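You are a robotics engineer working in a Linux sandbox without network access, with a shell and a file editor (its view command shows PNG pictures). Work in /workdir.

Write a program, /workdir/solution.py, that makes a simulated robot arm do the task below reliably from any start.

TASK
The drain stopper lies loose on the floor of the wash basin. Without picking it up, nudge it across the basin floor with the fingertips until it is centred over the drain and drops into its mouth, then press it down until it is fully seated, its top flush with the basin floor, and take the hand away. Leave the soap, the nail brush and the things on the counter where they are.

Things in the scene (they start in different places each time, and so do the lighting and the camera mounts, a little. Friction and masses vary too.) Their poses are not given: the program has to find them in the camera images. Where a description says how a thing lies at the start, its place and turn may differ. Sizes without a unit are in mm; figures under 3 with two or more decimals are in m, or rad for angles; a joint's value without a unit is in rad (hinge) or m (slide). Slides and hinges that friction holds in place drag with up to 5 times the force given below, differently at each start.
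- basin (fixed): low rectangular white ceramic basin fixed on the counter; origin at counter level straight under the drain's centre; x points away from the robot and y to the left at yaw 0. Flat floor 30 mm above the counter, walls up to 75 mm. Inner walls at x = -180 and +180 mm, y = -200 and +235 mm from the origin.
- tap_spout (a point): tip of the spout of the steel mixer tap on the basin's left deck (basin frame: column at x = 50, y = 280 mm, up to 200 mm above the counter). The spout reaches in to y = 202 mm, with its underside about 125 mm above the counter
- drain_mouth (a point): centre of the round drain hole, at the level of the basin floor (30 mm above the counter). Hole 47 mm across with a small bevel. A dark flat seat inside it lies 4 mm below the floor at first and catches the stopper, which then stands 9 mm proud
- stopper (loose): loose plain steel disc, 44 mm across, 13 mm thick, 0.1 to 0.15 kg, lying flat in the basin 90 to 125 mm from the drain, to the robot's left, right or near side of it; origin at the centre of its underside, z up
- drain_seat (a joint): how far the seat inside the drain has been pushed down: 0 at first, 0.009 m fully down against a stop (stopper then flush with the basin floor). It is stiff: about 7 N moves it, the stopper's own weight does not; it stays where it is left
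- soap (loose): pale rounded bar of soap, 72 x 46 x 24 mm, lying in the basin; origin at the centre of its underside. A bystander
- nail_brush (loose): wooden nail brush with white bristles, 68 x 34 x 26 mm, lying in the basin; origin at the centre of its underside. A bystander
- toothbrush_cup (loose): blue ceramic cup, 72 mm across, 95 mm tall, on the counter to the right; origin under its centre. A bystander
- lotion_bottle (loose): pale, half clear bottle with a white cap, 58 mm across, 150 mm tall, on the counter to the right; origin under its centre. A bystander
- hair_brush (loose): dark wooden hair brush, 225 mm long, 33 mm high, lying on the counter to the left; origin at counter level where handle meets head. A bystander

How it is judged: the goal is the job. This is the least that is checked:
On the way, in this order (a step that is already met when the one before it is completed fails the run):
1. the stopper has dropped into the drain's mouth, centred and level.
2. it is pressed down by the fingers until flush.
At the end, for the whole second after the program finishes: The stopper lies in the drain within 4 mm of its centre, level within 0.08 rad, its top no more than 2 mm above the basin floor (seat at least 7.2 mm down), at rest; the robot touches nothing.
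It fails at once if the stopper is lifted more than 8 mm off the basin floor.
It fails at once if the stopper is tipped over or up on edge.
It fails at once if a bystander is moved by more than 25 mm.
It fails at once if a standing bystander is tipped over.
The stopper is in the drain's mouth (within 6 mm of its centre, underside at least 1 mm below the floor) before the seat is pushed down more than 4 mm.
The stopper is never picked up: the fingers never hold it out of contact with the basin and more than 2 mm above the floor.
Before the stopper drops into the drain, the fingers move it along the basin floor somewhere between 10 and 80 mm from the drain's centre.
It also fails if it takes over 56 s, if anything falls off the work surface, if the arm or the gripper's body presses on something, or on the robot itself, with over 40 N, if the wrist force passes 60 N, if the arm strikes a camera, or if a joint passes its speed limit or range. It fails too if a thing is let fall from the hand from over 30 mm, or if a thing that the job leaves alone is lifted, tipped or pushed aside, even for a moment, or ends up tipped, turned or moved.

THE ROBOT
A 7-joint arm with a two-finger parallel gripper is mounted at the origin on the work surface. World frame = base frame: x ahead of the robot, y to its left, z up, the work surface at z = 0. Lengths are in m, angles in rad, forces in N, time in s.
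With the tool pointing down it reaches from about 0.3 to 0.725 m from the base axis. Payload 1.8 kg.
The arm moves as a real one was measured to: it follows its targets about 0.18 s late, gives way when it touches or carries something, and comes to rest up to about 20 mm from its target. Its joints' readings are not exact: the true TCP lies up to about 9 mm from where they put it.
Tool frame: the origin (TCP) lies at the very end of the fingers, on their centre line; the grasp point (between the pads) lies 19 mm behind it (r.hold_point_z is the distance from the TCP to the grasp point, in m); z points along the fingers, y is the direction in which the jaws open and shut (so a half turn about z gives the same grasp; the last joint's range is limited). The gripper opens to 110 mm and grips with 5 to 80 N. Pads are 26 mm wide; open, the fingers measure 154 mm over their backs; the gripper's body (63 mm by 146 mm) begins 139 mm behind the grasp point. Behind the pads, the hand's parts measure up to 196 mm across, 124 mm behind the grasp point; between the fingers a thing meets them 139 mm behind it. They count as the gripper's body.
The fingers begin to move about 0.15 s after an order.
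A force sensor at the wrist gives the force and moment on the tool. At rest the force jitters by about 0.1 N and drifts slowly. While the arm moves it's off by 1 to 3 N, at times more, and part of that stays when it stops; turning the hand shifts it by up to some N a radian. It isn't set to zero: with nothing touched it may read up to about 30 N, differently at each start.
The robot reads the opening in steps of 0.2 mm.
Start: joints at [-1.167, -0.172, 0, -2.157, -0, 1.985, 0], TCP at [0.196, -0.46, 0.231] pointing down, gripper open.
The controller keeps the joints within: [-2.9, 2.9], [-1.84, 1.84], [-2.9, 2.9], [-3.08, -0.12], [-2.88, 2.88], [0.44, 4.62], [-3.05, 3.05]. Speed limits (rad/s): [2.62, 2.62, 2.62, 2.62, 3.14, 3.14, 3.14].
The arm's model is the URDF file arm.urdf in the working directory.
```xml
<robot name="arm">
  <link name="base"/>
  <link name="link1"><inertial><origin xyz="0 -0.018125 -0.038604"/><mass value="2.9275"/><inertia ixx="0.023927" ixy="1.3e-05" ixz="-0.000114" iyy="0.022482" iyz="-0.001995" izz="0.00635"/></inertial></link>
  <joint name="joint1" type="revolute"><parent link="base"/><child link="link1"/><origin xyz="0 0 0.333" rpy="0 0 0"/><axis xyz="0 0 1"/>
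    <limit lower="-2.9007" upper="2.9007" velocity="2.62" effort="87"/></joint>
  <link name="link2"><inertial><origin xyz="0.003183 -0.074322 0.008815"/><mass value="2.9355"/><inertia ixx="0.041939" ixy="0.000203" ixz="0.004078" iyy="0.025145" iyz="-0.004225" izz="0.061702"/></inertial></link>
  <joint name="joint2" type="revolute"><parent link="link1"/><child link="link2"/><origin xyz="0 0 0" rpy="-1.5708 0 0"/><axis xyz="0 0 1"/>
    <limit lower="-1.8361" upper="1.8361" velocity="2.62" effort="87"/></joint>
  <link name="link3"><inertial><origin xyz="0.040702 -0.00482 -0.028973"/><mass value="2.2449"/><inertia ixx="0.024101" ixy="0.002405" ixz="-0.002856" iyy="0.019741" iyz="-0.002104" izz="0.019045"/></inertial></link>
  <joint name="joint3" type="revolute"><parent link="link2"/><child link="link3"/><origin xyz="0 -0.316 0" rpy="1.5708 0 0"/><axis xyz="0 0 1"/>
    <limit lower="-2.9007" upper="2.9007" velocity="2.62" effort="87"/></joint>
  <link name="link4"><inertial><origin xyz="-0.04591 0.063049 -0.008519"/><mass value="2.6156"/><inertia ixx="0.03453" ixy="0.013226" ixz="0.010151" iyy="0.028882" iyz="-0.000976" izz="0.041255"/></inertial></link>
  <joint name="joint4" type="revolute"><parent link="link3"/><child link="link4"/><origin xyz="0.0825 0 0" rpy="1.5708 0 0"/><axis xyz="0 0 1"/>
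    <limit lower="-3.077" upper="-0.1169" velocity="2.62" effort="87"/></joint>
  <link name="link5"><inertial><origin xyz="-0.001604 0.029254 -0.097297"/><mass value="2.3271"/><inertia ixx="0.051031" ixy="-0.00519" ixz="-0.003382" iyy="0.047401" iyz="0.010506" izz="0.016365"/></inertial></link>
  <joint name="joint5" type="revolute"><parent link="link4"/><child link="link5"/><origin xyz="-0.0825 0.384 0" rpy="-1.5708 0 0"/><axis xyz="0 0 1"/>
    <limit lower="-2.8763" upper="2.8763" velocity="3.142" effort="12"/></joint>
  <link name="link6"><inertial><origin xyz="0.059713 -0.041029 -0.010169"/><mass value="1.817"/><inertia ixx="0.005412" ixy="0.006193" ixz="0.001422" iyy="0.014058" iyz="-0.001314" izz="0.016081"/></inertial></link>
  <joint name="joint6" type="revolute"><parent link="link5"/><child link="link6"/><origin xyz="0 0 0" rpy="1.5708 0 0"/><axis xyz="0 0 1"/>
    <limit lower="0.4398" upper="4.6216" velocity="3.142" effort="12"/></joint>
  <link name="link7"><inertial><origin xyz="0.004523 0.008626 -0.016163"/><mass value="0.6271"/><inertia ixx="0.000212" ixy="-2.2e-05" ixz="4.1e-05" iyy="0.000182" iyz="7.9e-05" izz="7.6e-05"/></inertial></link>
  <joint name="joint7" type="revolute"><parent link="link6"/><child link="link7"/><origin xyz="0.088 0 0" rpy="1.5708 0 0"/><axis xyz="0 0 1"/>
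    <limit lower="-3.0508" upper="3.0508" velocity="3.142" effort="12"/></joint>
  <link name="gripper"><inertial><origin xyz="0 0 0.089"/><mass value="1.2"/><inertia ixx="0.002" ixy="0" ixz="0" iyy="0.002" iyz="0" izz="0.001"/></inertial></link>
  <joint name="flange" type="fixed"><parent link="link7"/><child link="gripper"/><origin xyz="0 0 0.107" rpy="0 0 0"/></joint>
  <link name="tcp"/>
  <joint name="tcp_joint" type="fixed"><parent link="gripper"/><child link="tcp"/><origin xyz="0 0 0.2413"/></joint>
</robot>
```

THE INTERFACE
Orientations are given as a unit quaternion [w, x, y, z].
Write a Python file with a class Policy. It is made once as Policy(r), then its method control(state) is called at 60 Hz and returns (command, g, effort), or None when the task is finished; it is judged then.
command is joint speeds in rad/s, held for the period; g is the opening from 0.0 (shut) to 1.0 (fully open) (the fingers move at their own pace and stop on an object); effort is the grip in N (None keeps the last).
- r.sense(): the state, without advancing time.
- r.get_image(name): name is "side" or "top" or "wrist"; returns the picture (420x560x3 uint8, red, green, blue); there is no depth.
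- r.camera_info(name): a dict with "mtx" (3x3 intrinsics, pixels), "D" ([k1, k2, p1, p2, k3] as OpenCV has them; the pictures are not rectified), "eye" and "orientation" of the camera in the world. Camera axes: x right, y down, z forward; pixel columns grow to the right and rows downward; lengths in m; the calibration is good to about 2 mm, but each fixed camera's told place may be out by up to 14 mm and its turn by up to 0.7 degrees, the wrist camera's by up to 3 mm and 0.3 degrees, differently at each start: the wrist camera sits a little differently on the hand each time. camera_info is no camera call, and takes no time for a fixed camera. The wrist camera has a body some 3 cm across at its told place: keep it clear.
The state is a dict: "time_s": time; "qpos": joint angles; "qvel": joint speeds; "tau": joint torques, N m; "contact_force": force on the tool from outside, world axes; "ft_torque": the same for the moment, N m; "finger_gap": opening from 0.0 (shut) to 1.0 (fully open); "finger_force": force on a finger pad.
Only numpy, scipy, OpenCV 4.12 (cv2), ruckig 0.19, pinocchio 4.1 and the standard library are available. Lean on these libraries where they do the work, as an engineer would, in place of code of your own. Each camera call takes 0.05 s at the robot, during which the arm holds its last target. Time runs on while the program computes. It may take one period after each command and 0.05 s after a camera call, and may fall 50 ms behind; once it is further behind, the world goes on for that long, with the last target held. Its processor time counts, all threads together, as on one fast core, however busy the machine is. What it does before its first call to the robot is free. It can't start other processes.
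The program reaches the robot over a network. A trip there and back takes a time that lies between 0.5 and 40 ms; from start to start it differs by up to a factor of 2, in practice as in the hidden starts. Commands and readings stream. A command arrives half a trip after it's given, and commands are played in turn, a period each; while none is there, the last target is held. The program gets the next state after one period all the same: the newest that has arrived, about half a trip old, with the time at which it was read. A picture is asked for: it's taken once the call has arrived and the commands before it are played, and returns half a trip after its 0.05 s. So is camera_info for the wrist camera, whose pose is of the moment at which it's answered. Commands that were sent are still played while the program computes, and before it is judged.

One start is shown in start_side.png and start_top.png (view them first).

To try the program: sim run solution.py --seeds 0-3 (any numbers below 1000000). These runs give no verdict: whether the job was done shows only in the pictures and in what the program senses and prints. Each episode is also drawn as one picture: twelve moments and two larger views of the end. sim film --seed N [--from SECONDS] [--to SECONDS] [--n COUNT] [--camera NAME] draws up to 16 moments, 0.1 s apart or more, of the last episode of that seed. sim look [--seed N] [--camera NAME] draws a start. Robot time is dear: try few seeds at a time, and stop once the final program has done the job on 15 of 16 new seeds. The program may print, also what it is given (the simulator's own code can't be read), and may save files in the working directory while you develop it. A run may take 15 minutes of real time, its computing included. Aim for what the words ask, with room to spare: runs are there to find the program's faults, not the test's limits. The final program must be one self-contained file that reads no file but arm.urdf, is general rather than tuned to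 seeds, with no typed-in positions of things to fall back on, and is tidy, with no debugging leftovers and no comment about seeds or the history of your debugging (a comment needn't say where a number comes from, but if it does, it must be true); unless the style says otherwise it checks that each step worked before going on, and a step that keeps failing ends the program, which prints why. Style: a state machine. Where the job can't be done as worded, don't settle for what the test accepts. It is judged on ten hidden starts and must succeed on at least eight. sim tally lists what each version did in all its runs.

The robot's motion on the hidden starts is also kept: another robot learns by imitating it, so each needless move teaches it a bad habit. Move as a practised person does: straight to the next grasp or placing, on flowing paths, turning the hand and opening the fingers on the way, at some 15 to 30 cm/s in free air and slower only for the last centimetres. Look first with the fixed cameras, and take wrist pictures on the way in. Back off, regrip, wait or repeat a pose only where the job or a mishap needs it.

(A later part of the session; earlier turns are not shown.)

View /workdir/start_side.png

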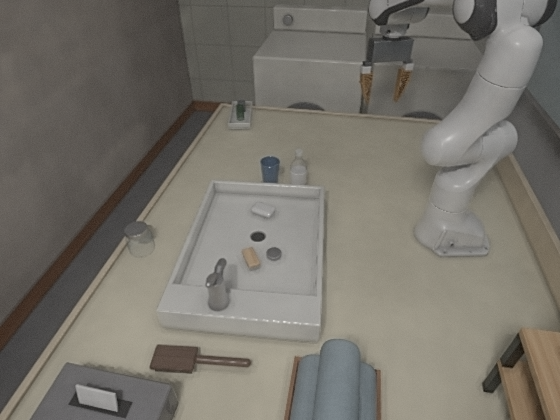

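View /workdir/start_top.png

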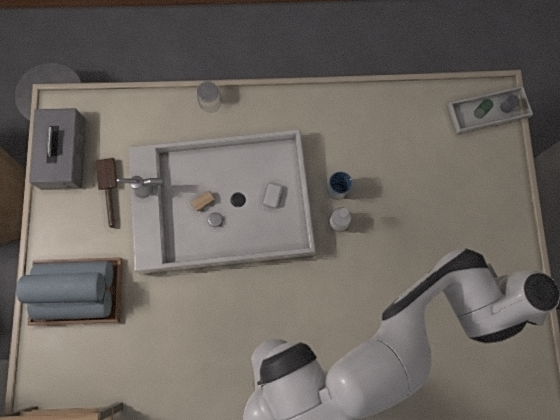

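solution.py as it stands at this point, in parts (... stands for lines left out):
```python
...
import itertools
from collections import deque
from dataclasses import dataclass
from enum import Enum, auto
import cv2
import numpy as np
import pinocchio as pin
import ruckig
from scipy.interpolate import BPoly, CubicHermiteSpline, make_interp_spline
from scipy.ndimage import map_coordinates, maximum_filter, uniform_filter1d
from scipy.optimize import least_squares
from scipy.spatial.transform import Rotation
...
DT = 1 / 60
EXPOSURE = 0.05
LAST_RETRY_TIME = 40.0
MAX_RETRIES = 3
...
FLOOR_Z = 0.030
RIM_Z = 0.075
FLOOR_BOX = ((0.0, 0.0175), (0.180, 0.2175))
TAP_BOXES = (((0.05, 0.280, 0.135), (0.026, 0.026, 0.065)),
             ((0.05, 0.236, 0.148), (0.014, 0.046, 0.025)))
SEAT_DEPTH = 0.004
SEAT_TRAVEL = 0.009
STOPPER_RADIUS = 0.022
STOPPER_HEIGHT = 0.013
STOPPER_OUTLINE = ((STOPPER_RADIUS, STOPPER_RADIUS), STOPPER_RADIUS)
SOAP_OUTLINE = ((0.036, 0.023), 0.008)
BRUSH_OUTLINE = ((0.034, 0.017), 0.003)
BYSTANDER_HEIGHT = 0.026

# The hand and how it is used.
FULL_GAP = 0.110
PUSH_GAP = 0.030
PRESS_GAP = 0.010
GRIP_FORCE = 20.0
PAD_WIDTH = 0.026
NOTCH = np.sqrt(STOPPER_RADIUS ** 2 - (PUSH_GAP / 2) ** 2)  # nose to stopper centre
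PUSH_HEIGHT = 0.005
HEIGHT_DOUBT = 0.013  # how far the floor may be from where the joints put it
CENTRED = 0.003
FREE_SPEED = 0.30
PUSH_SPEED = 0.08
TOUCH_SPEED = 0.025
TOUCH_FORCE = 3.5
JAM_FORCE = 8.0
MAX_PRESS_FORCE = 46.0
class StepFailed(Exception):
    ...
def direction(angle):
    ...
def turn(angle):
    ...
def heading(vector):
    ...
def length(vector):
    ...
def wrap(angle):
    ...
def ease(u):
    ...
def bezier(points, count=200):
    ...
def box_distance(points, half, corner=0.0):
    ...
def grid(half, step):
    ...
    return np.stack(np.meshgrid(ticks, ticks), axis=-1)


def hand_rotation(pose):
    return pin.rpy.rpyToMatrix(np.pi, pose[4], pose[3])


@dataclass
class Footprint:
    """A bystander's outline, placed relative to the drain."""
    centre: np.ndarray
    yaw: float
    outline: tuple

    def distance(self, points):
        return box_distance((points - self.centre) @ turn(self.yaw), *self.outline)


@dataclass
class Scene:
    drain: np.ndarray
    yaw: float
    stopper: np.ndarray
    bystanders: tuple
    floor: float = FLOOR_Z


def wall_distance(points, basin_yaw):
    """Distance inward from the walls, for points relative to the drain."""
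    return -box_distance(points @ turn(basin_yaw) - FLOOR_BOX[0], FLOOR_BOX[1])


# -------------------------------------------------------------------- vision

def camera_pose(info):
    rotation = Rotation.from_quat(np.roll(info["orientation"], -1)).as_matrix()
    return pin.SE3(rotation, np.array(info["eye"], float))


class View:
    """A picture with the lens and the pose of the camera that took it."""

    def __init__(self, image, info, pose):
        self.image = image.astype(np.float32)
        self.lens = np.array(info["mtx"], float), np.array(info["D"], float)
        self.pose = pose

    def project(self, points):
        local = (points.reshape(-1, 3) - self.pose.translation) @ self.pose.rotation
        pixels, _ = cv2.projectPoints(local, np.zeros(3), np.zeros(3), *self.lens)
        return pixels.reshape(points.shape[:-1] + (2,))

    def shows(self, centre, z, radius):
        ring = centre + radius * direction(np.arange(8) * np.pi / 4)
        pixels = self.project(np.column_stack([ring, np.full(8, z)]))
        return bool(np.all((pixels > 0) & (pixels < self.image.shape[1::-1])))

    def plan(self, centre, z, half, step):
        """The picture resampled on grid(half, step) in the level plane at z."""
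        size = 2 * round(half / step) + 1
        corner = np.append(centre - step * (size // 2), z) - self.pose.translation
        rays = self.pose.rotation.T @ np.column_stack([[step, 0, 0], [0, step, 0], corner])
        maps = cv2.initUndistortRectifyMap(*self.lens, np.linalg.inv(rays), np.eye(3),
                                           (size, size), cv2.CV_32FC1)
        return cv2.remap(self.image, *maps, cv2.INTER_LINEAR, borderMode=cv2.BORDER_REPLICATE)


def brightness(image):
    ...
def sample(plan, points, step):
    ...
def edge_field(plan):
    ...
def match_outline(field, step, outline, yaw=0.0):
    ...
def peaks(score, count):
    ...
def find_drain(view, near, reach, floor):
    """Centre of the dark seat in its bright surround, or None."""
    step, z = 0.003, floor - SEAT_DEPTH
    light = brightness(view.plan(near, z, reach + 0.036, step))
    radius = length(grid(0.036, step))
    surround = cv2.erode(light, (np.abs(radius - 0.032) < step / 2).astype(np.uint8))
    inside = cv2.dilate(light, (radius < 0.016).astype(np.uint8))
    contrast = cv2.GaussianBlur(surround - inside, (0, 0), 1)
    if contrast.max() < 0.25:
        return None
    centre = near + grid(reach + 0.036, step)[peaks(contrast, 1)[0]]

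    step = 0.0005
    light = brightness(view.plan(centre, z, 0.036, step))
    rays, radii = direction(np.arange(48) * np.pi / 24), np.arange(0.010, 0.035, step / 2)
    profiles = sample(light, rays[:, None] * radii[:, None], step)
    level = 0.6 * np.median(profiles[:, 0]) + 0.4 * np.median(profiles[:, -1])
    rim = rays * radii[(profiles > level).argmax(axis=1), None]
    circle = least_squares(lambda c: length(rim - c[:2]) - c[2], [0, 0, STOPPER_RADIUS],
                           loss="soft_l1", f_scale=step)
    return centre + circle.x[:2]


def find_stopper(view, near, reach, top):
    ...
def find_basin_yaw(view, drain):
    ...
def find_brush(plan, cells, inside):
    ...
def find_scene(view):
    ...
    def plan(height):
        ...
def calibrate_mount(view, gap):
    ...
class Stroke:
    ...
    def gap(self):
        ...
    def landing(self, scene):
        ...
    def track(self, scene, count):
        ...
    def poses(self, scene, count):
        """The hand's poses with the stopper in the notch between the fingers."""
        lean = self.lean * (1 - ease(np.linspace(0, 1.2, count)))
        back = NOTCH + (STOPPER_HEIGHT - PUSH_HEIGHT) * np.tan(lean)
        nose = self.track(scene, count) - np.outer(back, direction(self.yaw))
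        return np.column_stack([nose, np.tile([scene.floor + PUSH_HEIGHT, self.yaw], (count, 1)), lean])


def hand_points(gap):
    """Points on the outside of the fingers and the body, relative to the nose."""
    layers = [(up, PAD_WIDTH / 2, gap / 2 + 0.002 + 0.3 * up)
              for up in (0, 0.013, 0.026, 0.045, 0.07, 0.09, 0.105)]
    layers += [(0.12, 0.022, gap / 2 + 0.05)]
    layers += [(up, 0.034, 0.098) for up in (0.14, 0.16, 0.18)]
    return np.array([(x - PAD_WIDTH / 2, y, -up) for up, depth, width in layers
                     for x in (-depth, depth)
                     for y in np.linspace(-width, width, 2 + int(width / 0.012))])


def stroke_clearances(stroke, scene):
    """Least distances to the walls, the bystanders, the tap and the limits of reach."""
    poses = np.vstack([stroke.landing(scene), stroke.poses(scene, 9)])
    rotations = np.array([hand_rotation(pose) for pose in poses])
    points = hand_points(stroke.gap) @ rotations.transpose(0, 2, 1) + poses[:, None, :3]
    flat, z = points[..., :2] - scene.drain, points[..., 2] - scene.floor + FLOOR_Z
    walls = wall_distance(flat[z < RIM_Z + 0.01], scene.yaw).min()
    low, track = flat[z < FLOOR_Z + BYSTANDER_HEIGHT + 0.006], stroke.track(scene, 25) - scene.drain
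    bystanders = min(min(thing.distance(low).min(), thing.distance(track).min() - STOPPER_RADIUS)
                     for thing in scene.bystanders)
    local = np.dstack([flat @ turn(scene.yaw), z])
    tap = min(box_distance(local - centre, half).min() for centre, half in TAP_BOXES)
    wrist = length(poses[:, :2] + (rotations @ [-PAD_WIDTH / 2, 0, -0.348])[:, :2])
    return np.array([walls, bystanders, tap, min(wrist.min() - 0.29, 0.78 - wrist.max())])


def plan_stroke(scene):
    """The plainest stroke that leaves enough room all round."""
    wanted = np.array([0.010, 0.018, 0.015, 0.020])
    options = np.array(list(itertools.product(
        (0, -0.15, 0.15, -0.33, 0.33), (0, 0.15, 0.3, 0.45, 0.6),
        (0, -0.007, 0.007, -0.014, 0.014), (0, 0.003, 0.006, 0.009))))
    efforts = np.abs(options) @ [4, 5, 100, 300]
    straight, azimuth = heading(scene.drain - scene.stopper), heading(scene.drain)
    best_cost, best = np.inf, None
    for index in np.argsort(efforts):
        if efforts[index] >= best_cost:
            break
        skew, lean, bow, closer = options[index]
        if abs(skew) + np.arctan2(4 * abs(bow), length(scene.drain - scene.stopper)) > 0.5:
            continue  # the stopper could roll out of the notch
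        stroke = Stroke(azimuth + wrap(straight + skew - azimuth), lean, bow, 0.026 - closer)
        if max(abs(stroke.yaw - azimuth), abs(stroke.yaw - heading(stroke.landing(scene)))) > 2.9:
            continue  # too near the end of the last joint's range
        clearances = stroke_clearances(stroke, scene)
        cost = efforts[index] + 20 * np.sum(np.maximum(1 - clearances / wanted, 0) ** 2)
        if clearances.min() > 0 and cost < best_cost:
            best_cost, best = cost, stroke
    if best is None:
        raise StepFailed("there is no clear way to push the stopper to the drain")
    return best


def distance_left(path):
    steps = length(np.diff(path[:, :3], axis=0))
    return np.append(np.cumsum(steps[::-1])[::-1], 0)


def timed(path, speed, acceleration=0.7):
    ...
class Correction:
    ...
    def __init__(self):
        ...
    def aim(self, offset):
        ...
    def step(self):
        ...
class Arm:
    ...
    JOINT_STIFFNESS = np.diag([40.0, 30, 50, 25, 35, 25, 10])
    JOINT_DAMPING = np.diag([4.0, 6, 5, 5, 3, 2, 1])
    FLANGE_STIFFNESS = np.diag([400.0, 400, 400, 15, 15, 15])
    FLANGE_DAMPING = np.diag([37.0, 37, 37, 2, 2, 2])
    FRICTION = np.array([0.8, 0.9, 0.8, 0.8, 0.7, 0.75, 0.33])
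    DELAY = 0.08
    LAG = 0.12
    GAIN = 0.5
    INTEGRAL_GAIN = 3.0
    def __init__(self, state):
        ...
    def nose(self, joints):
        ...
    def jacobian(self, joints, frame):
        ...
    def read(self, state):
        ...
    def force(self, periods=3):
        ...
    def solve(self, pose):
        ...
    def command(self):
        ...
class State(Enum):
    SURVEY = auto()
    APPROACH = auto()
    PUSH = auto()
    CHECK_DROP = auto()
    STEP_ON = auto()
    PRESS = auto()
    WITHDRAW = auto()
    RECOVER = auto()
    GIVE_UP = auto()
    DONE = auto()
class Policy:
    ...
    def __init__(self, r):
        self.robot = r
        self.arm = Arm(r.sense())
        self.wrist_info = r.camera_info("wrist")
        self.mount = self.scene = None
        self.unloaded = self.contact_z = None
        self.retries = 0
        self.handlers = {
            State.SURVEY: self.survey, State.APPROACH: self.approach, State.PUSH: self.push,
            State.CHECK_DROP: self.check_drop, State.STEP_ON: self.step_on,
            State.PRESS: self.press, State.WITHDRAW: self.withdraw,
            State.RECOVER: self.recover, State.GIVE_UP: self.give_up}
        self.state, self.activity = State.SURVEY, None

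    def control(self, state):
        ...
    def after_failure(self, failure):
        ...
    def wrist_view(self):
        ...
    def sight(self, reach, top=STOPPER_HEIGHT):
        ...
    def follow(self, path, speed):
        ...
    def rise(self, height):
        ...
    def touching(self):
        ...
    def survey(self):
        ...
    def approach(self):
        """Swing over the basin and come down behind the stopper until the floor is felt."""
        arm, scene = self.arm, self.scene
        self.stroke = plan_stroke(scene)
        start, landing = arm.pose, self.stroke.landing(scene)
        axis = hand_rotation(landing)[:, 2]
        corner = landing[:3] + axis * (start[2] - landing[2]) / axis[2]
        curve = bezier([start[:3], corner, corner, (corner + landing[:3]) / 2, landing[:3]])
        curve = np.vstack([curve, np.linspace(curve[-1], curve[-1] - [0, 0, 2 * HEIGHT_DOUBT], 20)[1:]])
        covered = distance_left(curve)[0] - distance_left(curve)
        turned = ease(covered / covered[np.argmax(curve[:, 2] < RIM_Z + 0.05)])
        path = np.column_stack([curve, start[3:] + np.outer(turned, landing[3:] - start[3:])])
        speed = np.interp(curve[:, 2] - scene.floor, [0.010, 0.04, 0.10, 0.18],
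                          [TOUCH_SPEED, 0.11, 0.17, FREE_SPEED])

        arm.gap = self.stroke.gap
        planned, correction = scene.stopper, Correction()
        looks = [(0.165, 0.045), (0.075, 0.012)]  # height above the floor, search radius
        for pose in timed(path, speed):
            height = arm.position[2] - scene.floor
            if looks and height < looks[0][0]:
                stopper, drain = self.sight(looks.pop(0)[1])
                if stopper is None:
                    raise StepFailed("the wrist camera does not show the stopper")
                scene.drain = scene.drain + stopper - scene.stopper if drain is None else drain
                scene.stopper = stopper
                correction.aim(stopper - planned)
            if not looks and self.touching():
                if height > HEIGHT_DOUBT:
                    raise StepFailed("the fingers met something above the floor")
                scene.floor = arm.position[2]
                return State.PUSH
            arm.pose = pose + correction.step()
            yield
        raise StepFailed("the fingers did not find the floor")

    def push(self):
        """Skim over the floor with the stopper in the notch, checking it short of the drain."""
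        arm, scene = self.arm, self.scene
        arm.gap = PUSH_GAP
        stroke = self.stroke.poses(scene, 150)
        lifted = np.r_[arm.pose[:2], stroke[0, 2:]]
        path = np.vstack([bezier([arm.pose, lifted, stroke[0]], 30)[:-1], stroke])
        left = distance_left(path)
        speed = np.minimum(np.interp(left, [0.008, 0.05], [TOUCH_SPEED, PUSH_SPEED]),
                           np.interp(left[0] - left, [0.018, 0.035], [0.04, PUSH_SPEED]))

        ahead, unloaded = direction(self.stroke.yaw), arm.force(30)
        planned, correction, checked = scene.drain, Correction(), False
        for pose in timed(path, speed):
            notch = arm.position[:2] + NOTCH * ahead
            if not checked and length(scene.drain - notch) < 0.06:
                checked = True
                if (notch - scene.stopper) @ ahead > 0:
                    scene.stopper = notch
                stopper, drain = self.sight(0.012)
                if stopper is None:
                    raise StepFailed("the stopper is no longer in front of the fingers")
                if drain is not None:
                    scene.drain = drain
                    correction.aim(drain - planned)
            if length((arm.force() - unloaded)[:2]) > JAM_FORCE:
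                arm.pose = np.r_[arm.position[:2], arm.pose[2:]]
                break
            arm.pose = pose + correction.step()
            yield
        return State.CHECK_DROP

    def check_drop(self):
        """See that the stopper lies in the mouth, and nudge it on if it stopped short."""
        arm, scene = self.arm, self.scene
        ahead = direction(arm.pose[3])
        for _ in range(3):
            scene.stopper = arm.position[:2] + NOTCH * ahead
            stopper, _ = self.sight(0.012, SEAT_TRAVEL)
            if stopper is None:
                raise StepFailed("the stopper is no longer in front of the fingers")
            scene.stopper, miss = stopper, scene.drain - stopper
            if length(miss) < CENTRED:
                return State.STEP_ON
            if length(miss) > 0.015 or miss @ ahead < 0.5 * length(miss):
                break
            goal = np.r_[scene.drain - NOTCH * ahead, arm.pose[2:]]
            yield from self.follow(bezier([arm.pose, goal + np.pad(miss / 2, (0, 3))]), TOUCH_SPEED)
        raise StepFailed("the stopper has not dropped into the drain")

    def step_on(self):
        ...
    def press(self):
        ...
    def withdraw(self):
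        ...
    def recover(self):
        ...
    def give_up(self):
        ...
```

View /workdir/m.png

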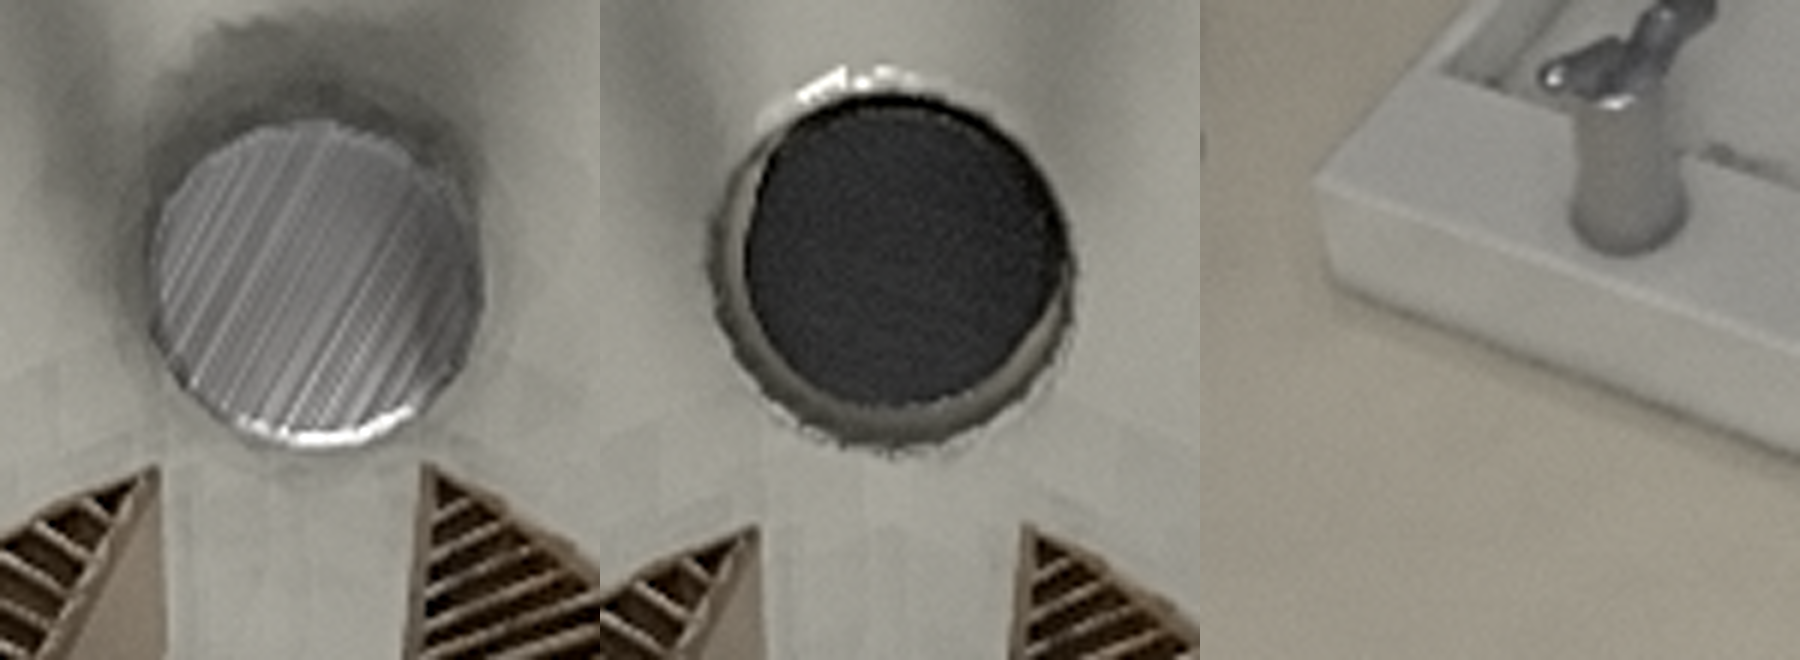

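```bash
cd /workdir; cat > ed.py <<'E'
def edit(*pairs):
    s=open('solution.py').read()
    for p in pairs:
        if len(p)==2:
            assert s.count(p[0])==1,(s.count(p[0]),p[0]);s=s.replace(*p)
        else:
            i=s.index(p[0]);j=s.index(p[1],i);s=s[:i]+p[2]+s[j:]
    open('solution.py','w').write(s)
E
python3 - <<'E'
from ed import edit
edit(('    radius = length(grid(0.036, step))\n','    inside = cv2.dilate','''    radius, angle = length(grid(0.036, step)), heading(grid(0.036, step))
    arcs = [(np.abs(radius - 0.032) < step) & (np.abs(wrap(angle - middle)) < 0.8)
            for middle in np.arange(8) * np.pi / 4]
    surround = np.min([cv2.filter2D(light, -1, arc / arc.sum()) for arc in arcs], axis=0)
'''),
('@dataclass\nclass Stroke','def hand_points','''@dataclass
class Stroke:
    """One way of pushing the stopper to the drain."""
    first_yaw: float
    last_yaw: float
    lean: float      # at the landing; the hand straightens as it pushes
    bow: float       # sideways bulge of the stopper's path
    standoff: float  # from the nose to the stopper's centre at the landing

    @property
    def notch(self):
        """From the nose to the centre of the stopper when it rests against both fingers."""
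        return min(NOTCH, self.standoff - 0.002)

    @property
    def push_gap(self):
        return 2 * np.sqrt(STOPPER_RADIUS ** 2 - self.notch ** 2)

    @property
    def landing_gap(self):
        """Fingers that land close behind the stopper open wider to clear it."""
        chord = 2 * np.sqrt(max((STOPPER_RADIUS + 0.007) ** 2 - self.standoff ** 2, 0))
        return max(self.push_gap, chord)

    def landing(self, scene):
        back = self.standoff + STOPPER_HEIGHT * np.tan(self.lean)
        nose = scene.stopper - back * direction(self.first_yaw)
        return np.r_[nose, scene.floor, self.first_yaw, self.lean]

    def track(self, scene, count):
        """The path of the stopper's centre."""
        u, chord = np.linspace(0, 1, count)[:, None], scene.drain - scene.stopper
        side = direction(heading(chord) + np.pi / 2)
        return scene.stopper + u * chord + 4 * u * (1 - u) * self.bow * side

    def poses(self, scene, count):
        """The hand's poses with the stopper in the notch between the fingers."""
        lean = self.lean * (1 - ease(np.linspace(0, 1.2, count)))
        yaw = self.first_yaw + (self.last_yaw - self.first_yaw) * ease(np.linspace(0, 1, count))
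        back = self.notch + (STOPPER_HEIGHT - PUSH_HEIGHT) * np.tan(lean)
        nose = self.track(scene, count) - back[:, None] * direction(yaw)
        return np.column_stack([nose, np.full(count, scene.floor + PUSH_HEIGHT), yaw, lean])


'''),
('hand_points(stroke.gap)','hand_points(stroke.landing_gap)'),
('arm.gap = self.stroke.gap','arm.gap = self.stroke.landing_gap'),
('PUSH_GAP = 0.030\n',''),
('NOTCH = np.sqrt(STOPPER_RADIUS ** 2 - (PUSH_GAP / 2) ** 2)  # nose to stopper centre','NOTCH = 0.016  # nose to stopper centre while pushing'),
('def plan_stroke','def distance_left','''def crowding(clearances):
    """A cost that grows as the clearances fall short of comfortable ones."""
    return 20 * np.sum(np.maximum(1 - clearances / [0.010, 0.018, 0.015, 0.020], 0) ** 2)


def plan_stroke(scene):
    """The plainest stroke that leaves enough room all round."""
    options = np.array(list(itertools.product(
        0.2 * np.arange(-4, 5), 0.15 * np.arange(5), 0.007 * np.arange(-3, 4), 0.003 * np.arange(5))))
    efforts = np.abs(options) @ [4, 6, 100, 300]
    chord, azimuth = scene.drain - scene.stopper, heading(scene.drain)
    best_cost, best = np.inf, None
    for index in np.argsort(efforts):
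        if efforts[index] >= best_cost:
            break
        skew, lean, bow, closer = options[index]
        veer = np.arctan2(4 * bow, length(chord))
        last_skew = np.clip(skew, -veer - 0.7 * MAX_SIDESLIP, -veer + 0.7 * MAX_SIDESLIP)
        if abs(skew - veer) > MAX_SIDESLIP:
            continue
        yaw = azimuth + wrap(heading(chord) + skew - azimuth)
        stroke = Stroke(yaw, yaw + last_skew - skew, lean, bow, 0.026 - closer)
        if max(abs(stroke.last_yaw - azimuth), abs(yaw - heading(stroke.landing(scene)))) > MAX_TWIST:
            continue
        clearances = stroke_clearances(stroke, scene)
        cost = efforts[index] + crowding(clearances)
        if clearances.min() > 0 and cost < best_cost:
            best_cost, best = cost, stroke
    if best is None:
        raise StepFailed("there is no clear way to push the stopper to the drain")
    return best


'''),
('PUSH_HEIGHT = 0.005\n','''MAX_SIDESLIP = 0.45  # angle between yaw and travel that keeps the stopper in the notch
MAX_TWIST = 2.9  # yaw from the arm's own heading that the last joint allows
PUSH_HEIGHT = 0.005
'''),
('arm.gap = PUSH_GAP','arm.gap = self.stroke.push_gap'),
('''        ahead, unloaded = direction(self.stroke.yaw), arm.force(30)\n''','        unloaded = arm.force(30)\n'),
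('            notch = arm.position[:2] + NOTCH * ahead','            ahead = direction(pose[3])\n            notch = arm.position[:2] + self.stroke.notch * ahead'),
('scene.stopper = arm.position[:2] + NOTCH * ahead','scene.stopper = arm.position[:2] + self.stroke.notch * ahead'),
('scene.drain - NOTCH * ahead','scene.drain - self.stroke.notch * ahead'),
('''        self.mount = self.scene = None
        self.unloaded = self.contact_z = None
''','        self.mount = self.scene = self.stroke = None\n'))
E
sed -i 's/st.yaw/st.first_yaw/; s/^    cv2.putText(im,str(seed),(5,20).*/    z=np.ascontiguousarray(v.plan(sc.stopper,.041,.04,.08\/122)[...,::-1]).astype(np.uint8);[cv2.circle(z,(int(61+33.5*np.cos(a)),int(61+33.5*np.sin(a))),1,(0,0,255)) for a in np.arange(8)*np.pi\/4];cv2.putText(z,str(seed),(2,12),0,.4,(255,255,255),1);Z.append(z)\n&/; s/;S={}/;S={};Z=[]/' t_top.py
echo "cv2.imwrite('m1.png',np.vstack([np.hstack(Z[i:i+16]) for i in range(0,144,16)]))" >> t_top.py; python3 t_top.py
```

View /workdir/m.png

View /workdir/m1.png

```text
0 [-44. 121.] skew 0.20 lean 0.00 bow 0.000 so 0.026 [ 54.  34.  14. 195.] 0.24 0.01
3 [-129.   56.] skew 0.40 lean 0.00 bow 0.000 so 0.014 [ 11.  30.  93. 166.] 0.22 0.23
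5 [ 53. 116.] skew 0.20 lean 0.15 bow 0.000 so 0.026 [ 63.  59.  15. 109.] 0.22 0.02
6 [104.   5.] skew -0.20 lean 0.00 bow 0.000 so 0.026 [20. 39. 90. 91.] 0.24 0.00
7 [-120.   91.] skew -0.40 lean 0.15 bow 0.000 so 0.026 [ 10.  23.  61. 151.] 0.24 0.04
8 [-39. 103.] skew 0.20 lean 0.00 bow 0.000 so 0.026 [ 72.  33.  18. 143.] 0.24 0.00
9 [114. -41.] skew 0.00 lean 0.15 bow 0.000 so 0.026 [ 9. 50. 96. 90.] 0.25 0.01
10 [ -3. 104.] skew -0.20 lean 0.00 bow 0.000 so 0.026 [ 75.  51.  20. 123.] 0.23 0.00
11 [-128. -106.] skew 0.80 lean 0.00 bow 0.021 so 0.026 [ 17.  22. 132. 170.] 0.23 0.25
13 [ -91. -156.] skew -0.80 lean 0.60 bow -0.021 so 0.026 [  7.  61. 184. 132.] 0.23 0.67
14 [-55. 146.] skew 0.00 lean 0.15 bow -0.014 so 0.026 [ 32.  18.  15. 123.] 0.25 0.03
15 [-41. 103.] skew 0.20 lean 0.00 bow 0.000 so 0.026 [ 72.  46.  20. 235.] 0.24 0.01
18 [-133.  -38.] skew -0.20 lean 0.00 bow 0.000 so 0.014 [  4.  28.  98. 134.] 0.25 0.67
22 [ -1. 144.] skew 0.00 lean 0.30 bow 0.000 so 0.026 [ 36.  43.  13. 164.] 0.24 0.02
27 [112. -58.] skew 0.00 lean 0.15 bow 0.000 so 0.026 [ 12.  37. 101. 125.] 0.24 0.00
32 [-47. 168.] skew -0.40 lean 0.45 bow 0.000 so 0.026 [  9.  42.  19. 151.] 0.24 0.15
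34 [-39. 132.] skew -0.20 lean 0.30 bow 0.000 so 0.026 [ 47.  45.  16. 222.] 0.25 0.05
36 [-117.   40.] skew 0.20 lean 0.00 bow 0.000 so 0.023 [ 10.  33.  94. 107.] 0.25 0.02
37 [-25. 165.] skew -0.20 lean 0.45 bow 0.000 so 0.026 [ 14.  58.  16. 221.] 0.25 0.10
39 [ 49. 130.] skew 0.00 lean 0.30 bow 0.000 so 0.026 [ 48.  44.  19. 213.] 0.24 0.02
44 [-121.   93.] skew -0.40 lean 0.15 bow 0.000 so 0.026 [  9.  21.  61. 182.] 0.24 0.04
47 [116. -90.] skew -0.00 lean 0.15 bow 0.000 so 0.026 [  9.  44. 110. 141.] 0.24 0.01
49 [-20. 137.] skew -0.40 lean 0.15 bow 0.000 so 0.026 [ 41.  66.  14. 208.] 0.23 0.04
51 [-98. 129.] skew -0.20 lean 0.00 bow -0.021 so 0.026 [ 31.  18.  50. 163.] 0.25 0.05
58 [ -8. 150.] skew -0.20 lean 0.30 bow 0.000 so 0.026 [ 29.  33.  14. 207.] 0.24 0.04
63 [-23.  90.] skew -0.20 lean 0.00 bow 0.000 so 0.026 [ 92.  61.  24. 211.] 0.23 0.00
64 [-110.   73.] skew 0.00 lean 0.00 bow -0.007 so 0.026 [ 10.  17.  81. 125.] 0.24 0.00
66 [-76. 185.] skew -0.40 lean 0.15 bow -0.014 so 0.014 [  8.  20.  12. 172.] 0.25 0.58
68 [  1. 128.] skew -0.20 lean 0.15 bow 0.000 so 0.026 [ 51.  47.  16. 210.] 0.24 0.02
69 [-112.   63.] skew -0.20 lean 0.00 bow -0.021 so 0.026 [  9.  20.  96. 144.] 0.22 0.05
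70 [ -85. -122.] skew -0.00 lean 0.00 bow 0.007 so 0.026 [ 18.  15. 172. 215.] 0.22 0.01
73 [-115.  -69.] skew 0.00 lean 0.15 bow 0.000 so 0.026 [  9.  36. 132. 172.] 0.25 0.01
74 [  34. -143.] skew -0.20 lean 0.00 bow 0.000 so 0.020 [  9.  44. 183. 128.] 0.24 0.06
80 [-72.  96.] skew 0.00 lean 0.00 bow -0.014 so 0.026 [ 52.  15.  45. 209.] 0.24 0.02
90 [-71.  88.] skew 0.00 lean 0.00 bow 0.007 so 0.026 [ 53.  17.  43. 132.] 0.24 0.00
91 [105.  15.] skew -0.40 lean 0.00 bow 0.000 so 0.026 [17. 58. 86. 31.] 0.23 0.00
92 [-59.  68.] skew -0.20 lean 0.00 bow -0.014 so 0.026 [ 69.  22.  45. 171.] 0.23 0.02
94 [  75. -139.] skew -0.40 lean 0.00 bow 0.000 so 0.023 [  9.  59. 171. 186.] 0.23 0.05
95 [53. 78.] skew 0.20 lean 0.00 bow 0.000 so 0.026 [ 79.  49.  24. 114.] 0.22 0.01
97 [ 39. 174.] skew 0.20 lean 0.60 bow 0.000 so 0.020 [10. 53. 17. 88.] 0.23 0.36
98 [-113. -107.] skew 0.00 lean 0.00 bow 0.014 so 0.026 [  8.  18. 149. 145.] 0.25 0.02
99 [ 97. 107.] skew 0.40 lean 0.30 bow 0.000 so 0.026 [ 40.  47.  27. 206.] 0.23 0.07
100 [-36.  93.] skew 0.20 lean 0.00 bow 0.000 so 0.026 [ 82.  39.  20. 226.] 0.23 0.01
102 [ 31. 154.] skew 0.00 lean 0.45 bow 0.000 so 0.026 [ 23.  38.  20. 212.] 0.25 0.05
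103 there is no clear way to push the stopper to the drain
106 [ 41. 164.] skew 0.00 lean 0.60 bow 0.000 so 0.026 [ 12.  30.  21. 235.] 0.24 0.09
107 [ -23. -143.] skew 0.20 lean 0.00 bow 0.000 so 0.020 [ 10.  51. 183. 219.] 0.23 0.05
111 [ -85. -113.] skew 0.00 lean 0.00 bow 0.007 so 0.026 [ 27.  17. 169. 173.] 0.23 0.01
113 [-128.    8.] skew 0.00 lean 0.00 bow 0.000 so 0.014 [  9.  35.  95. 155.] 0.22 0.09
120 [-62. 146.] skew 0.20 lean 0.00 bow 0.000 so 0.026 [ 29.  30.  13. 153.] 0.27 0.01
124 [-128.  -43.] skew -0.40 lean 0.00 bow 0.000 so 0.014 [ 10.  22.  96. 179.] 0.25 0.24
126 [-57. 181.] skew -0.40 lean 0.45 bow 0.000 so 0.014 [  8.  49.  17. 114.] 0.23 0.58
130 [70.  2.] skew 0.20 lean 0.00 bow 0.000 so 0.026 [ 52.  47.  79. 181.] 0.24 0.00
131 [ -84. -140.] skew -0.60 lean 0.00 bow -0.007 so 0.026 [ 11.  33. 165. 140.] 0.25 0.06
132 [70. 96.] skew 0.20 lean 0.15 bow 0.000 so 0.026 [ 62.  45.  19. 207.] 0.24 0.02
136 [  8. 127.] skew -0.20 lean 0.15 bow 0.000 so 0.026 [ 52.  47.  15. 165.] 0.24 0.02
138 [59. 74.] skew 0.20 lean 0.00 bow 0.000 so 0.026 [70. 49. 20. 80.] 0.25 0.01
141 [-114.   93.] skew 0.00 lean 0.15 bow 0.000 so 0.026 [ 10.  23.  72. 224.] 0.25 0.01
[1.25 2.25 0.  ] [[359.21957478 119.30897793]
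 [960.47696263 119.18340537]]
[ 1.75 -0.5   0.  ] [[374.21054677 121.94904231]
 [975.3073151  121.82155362]]
```

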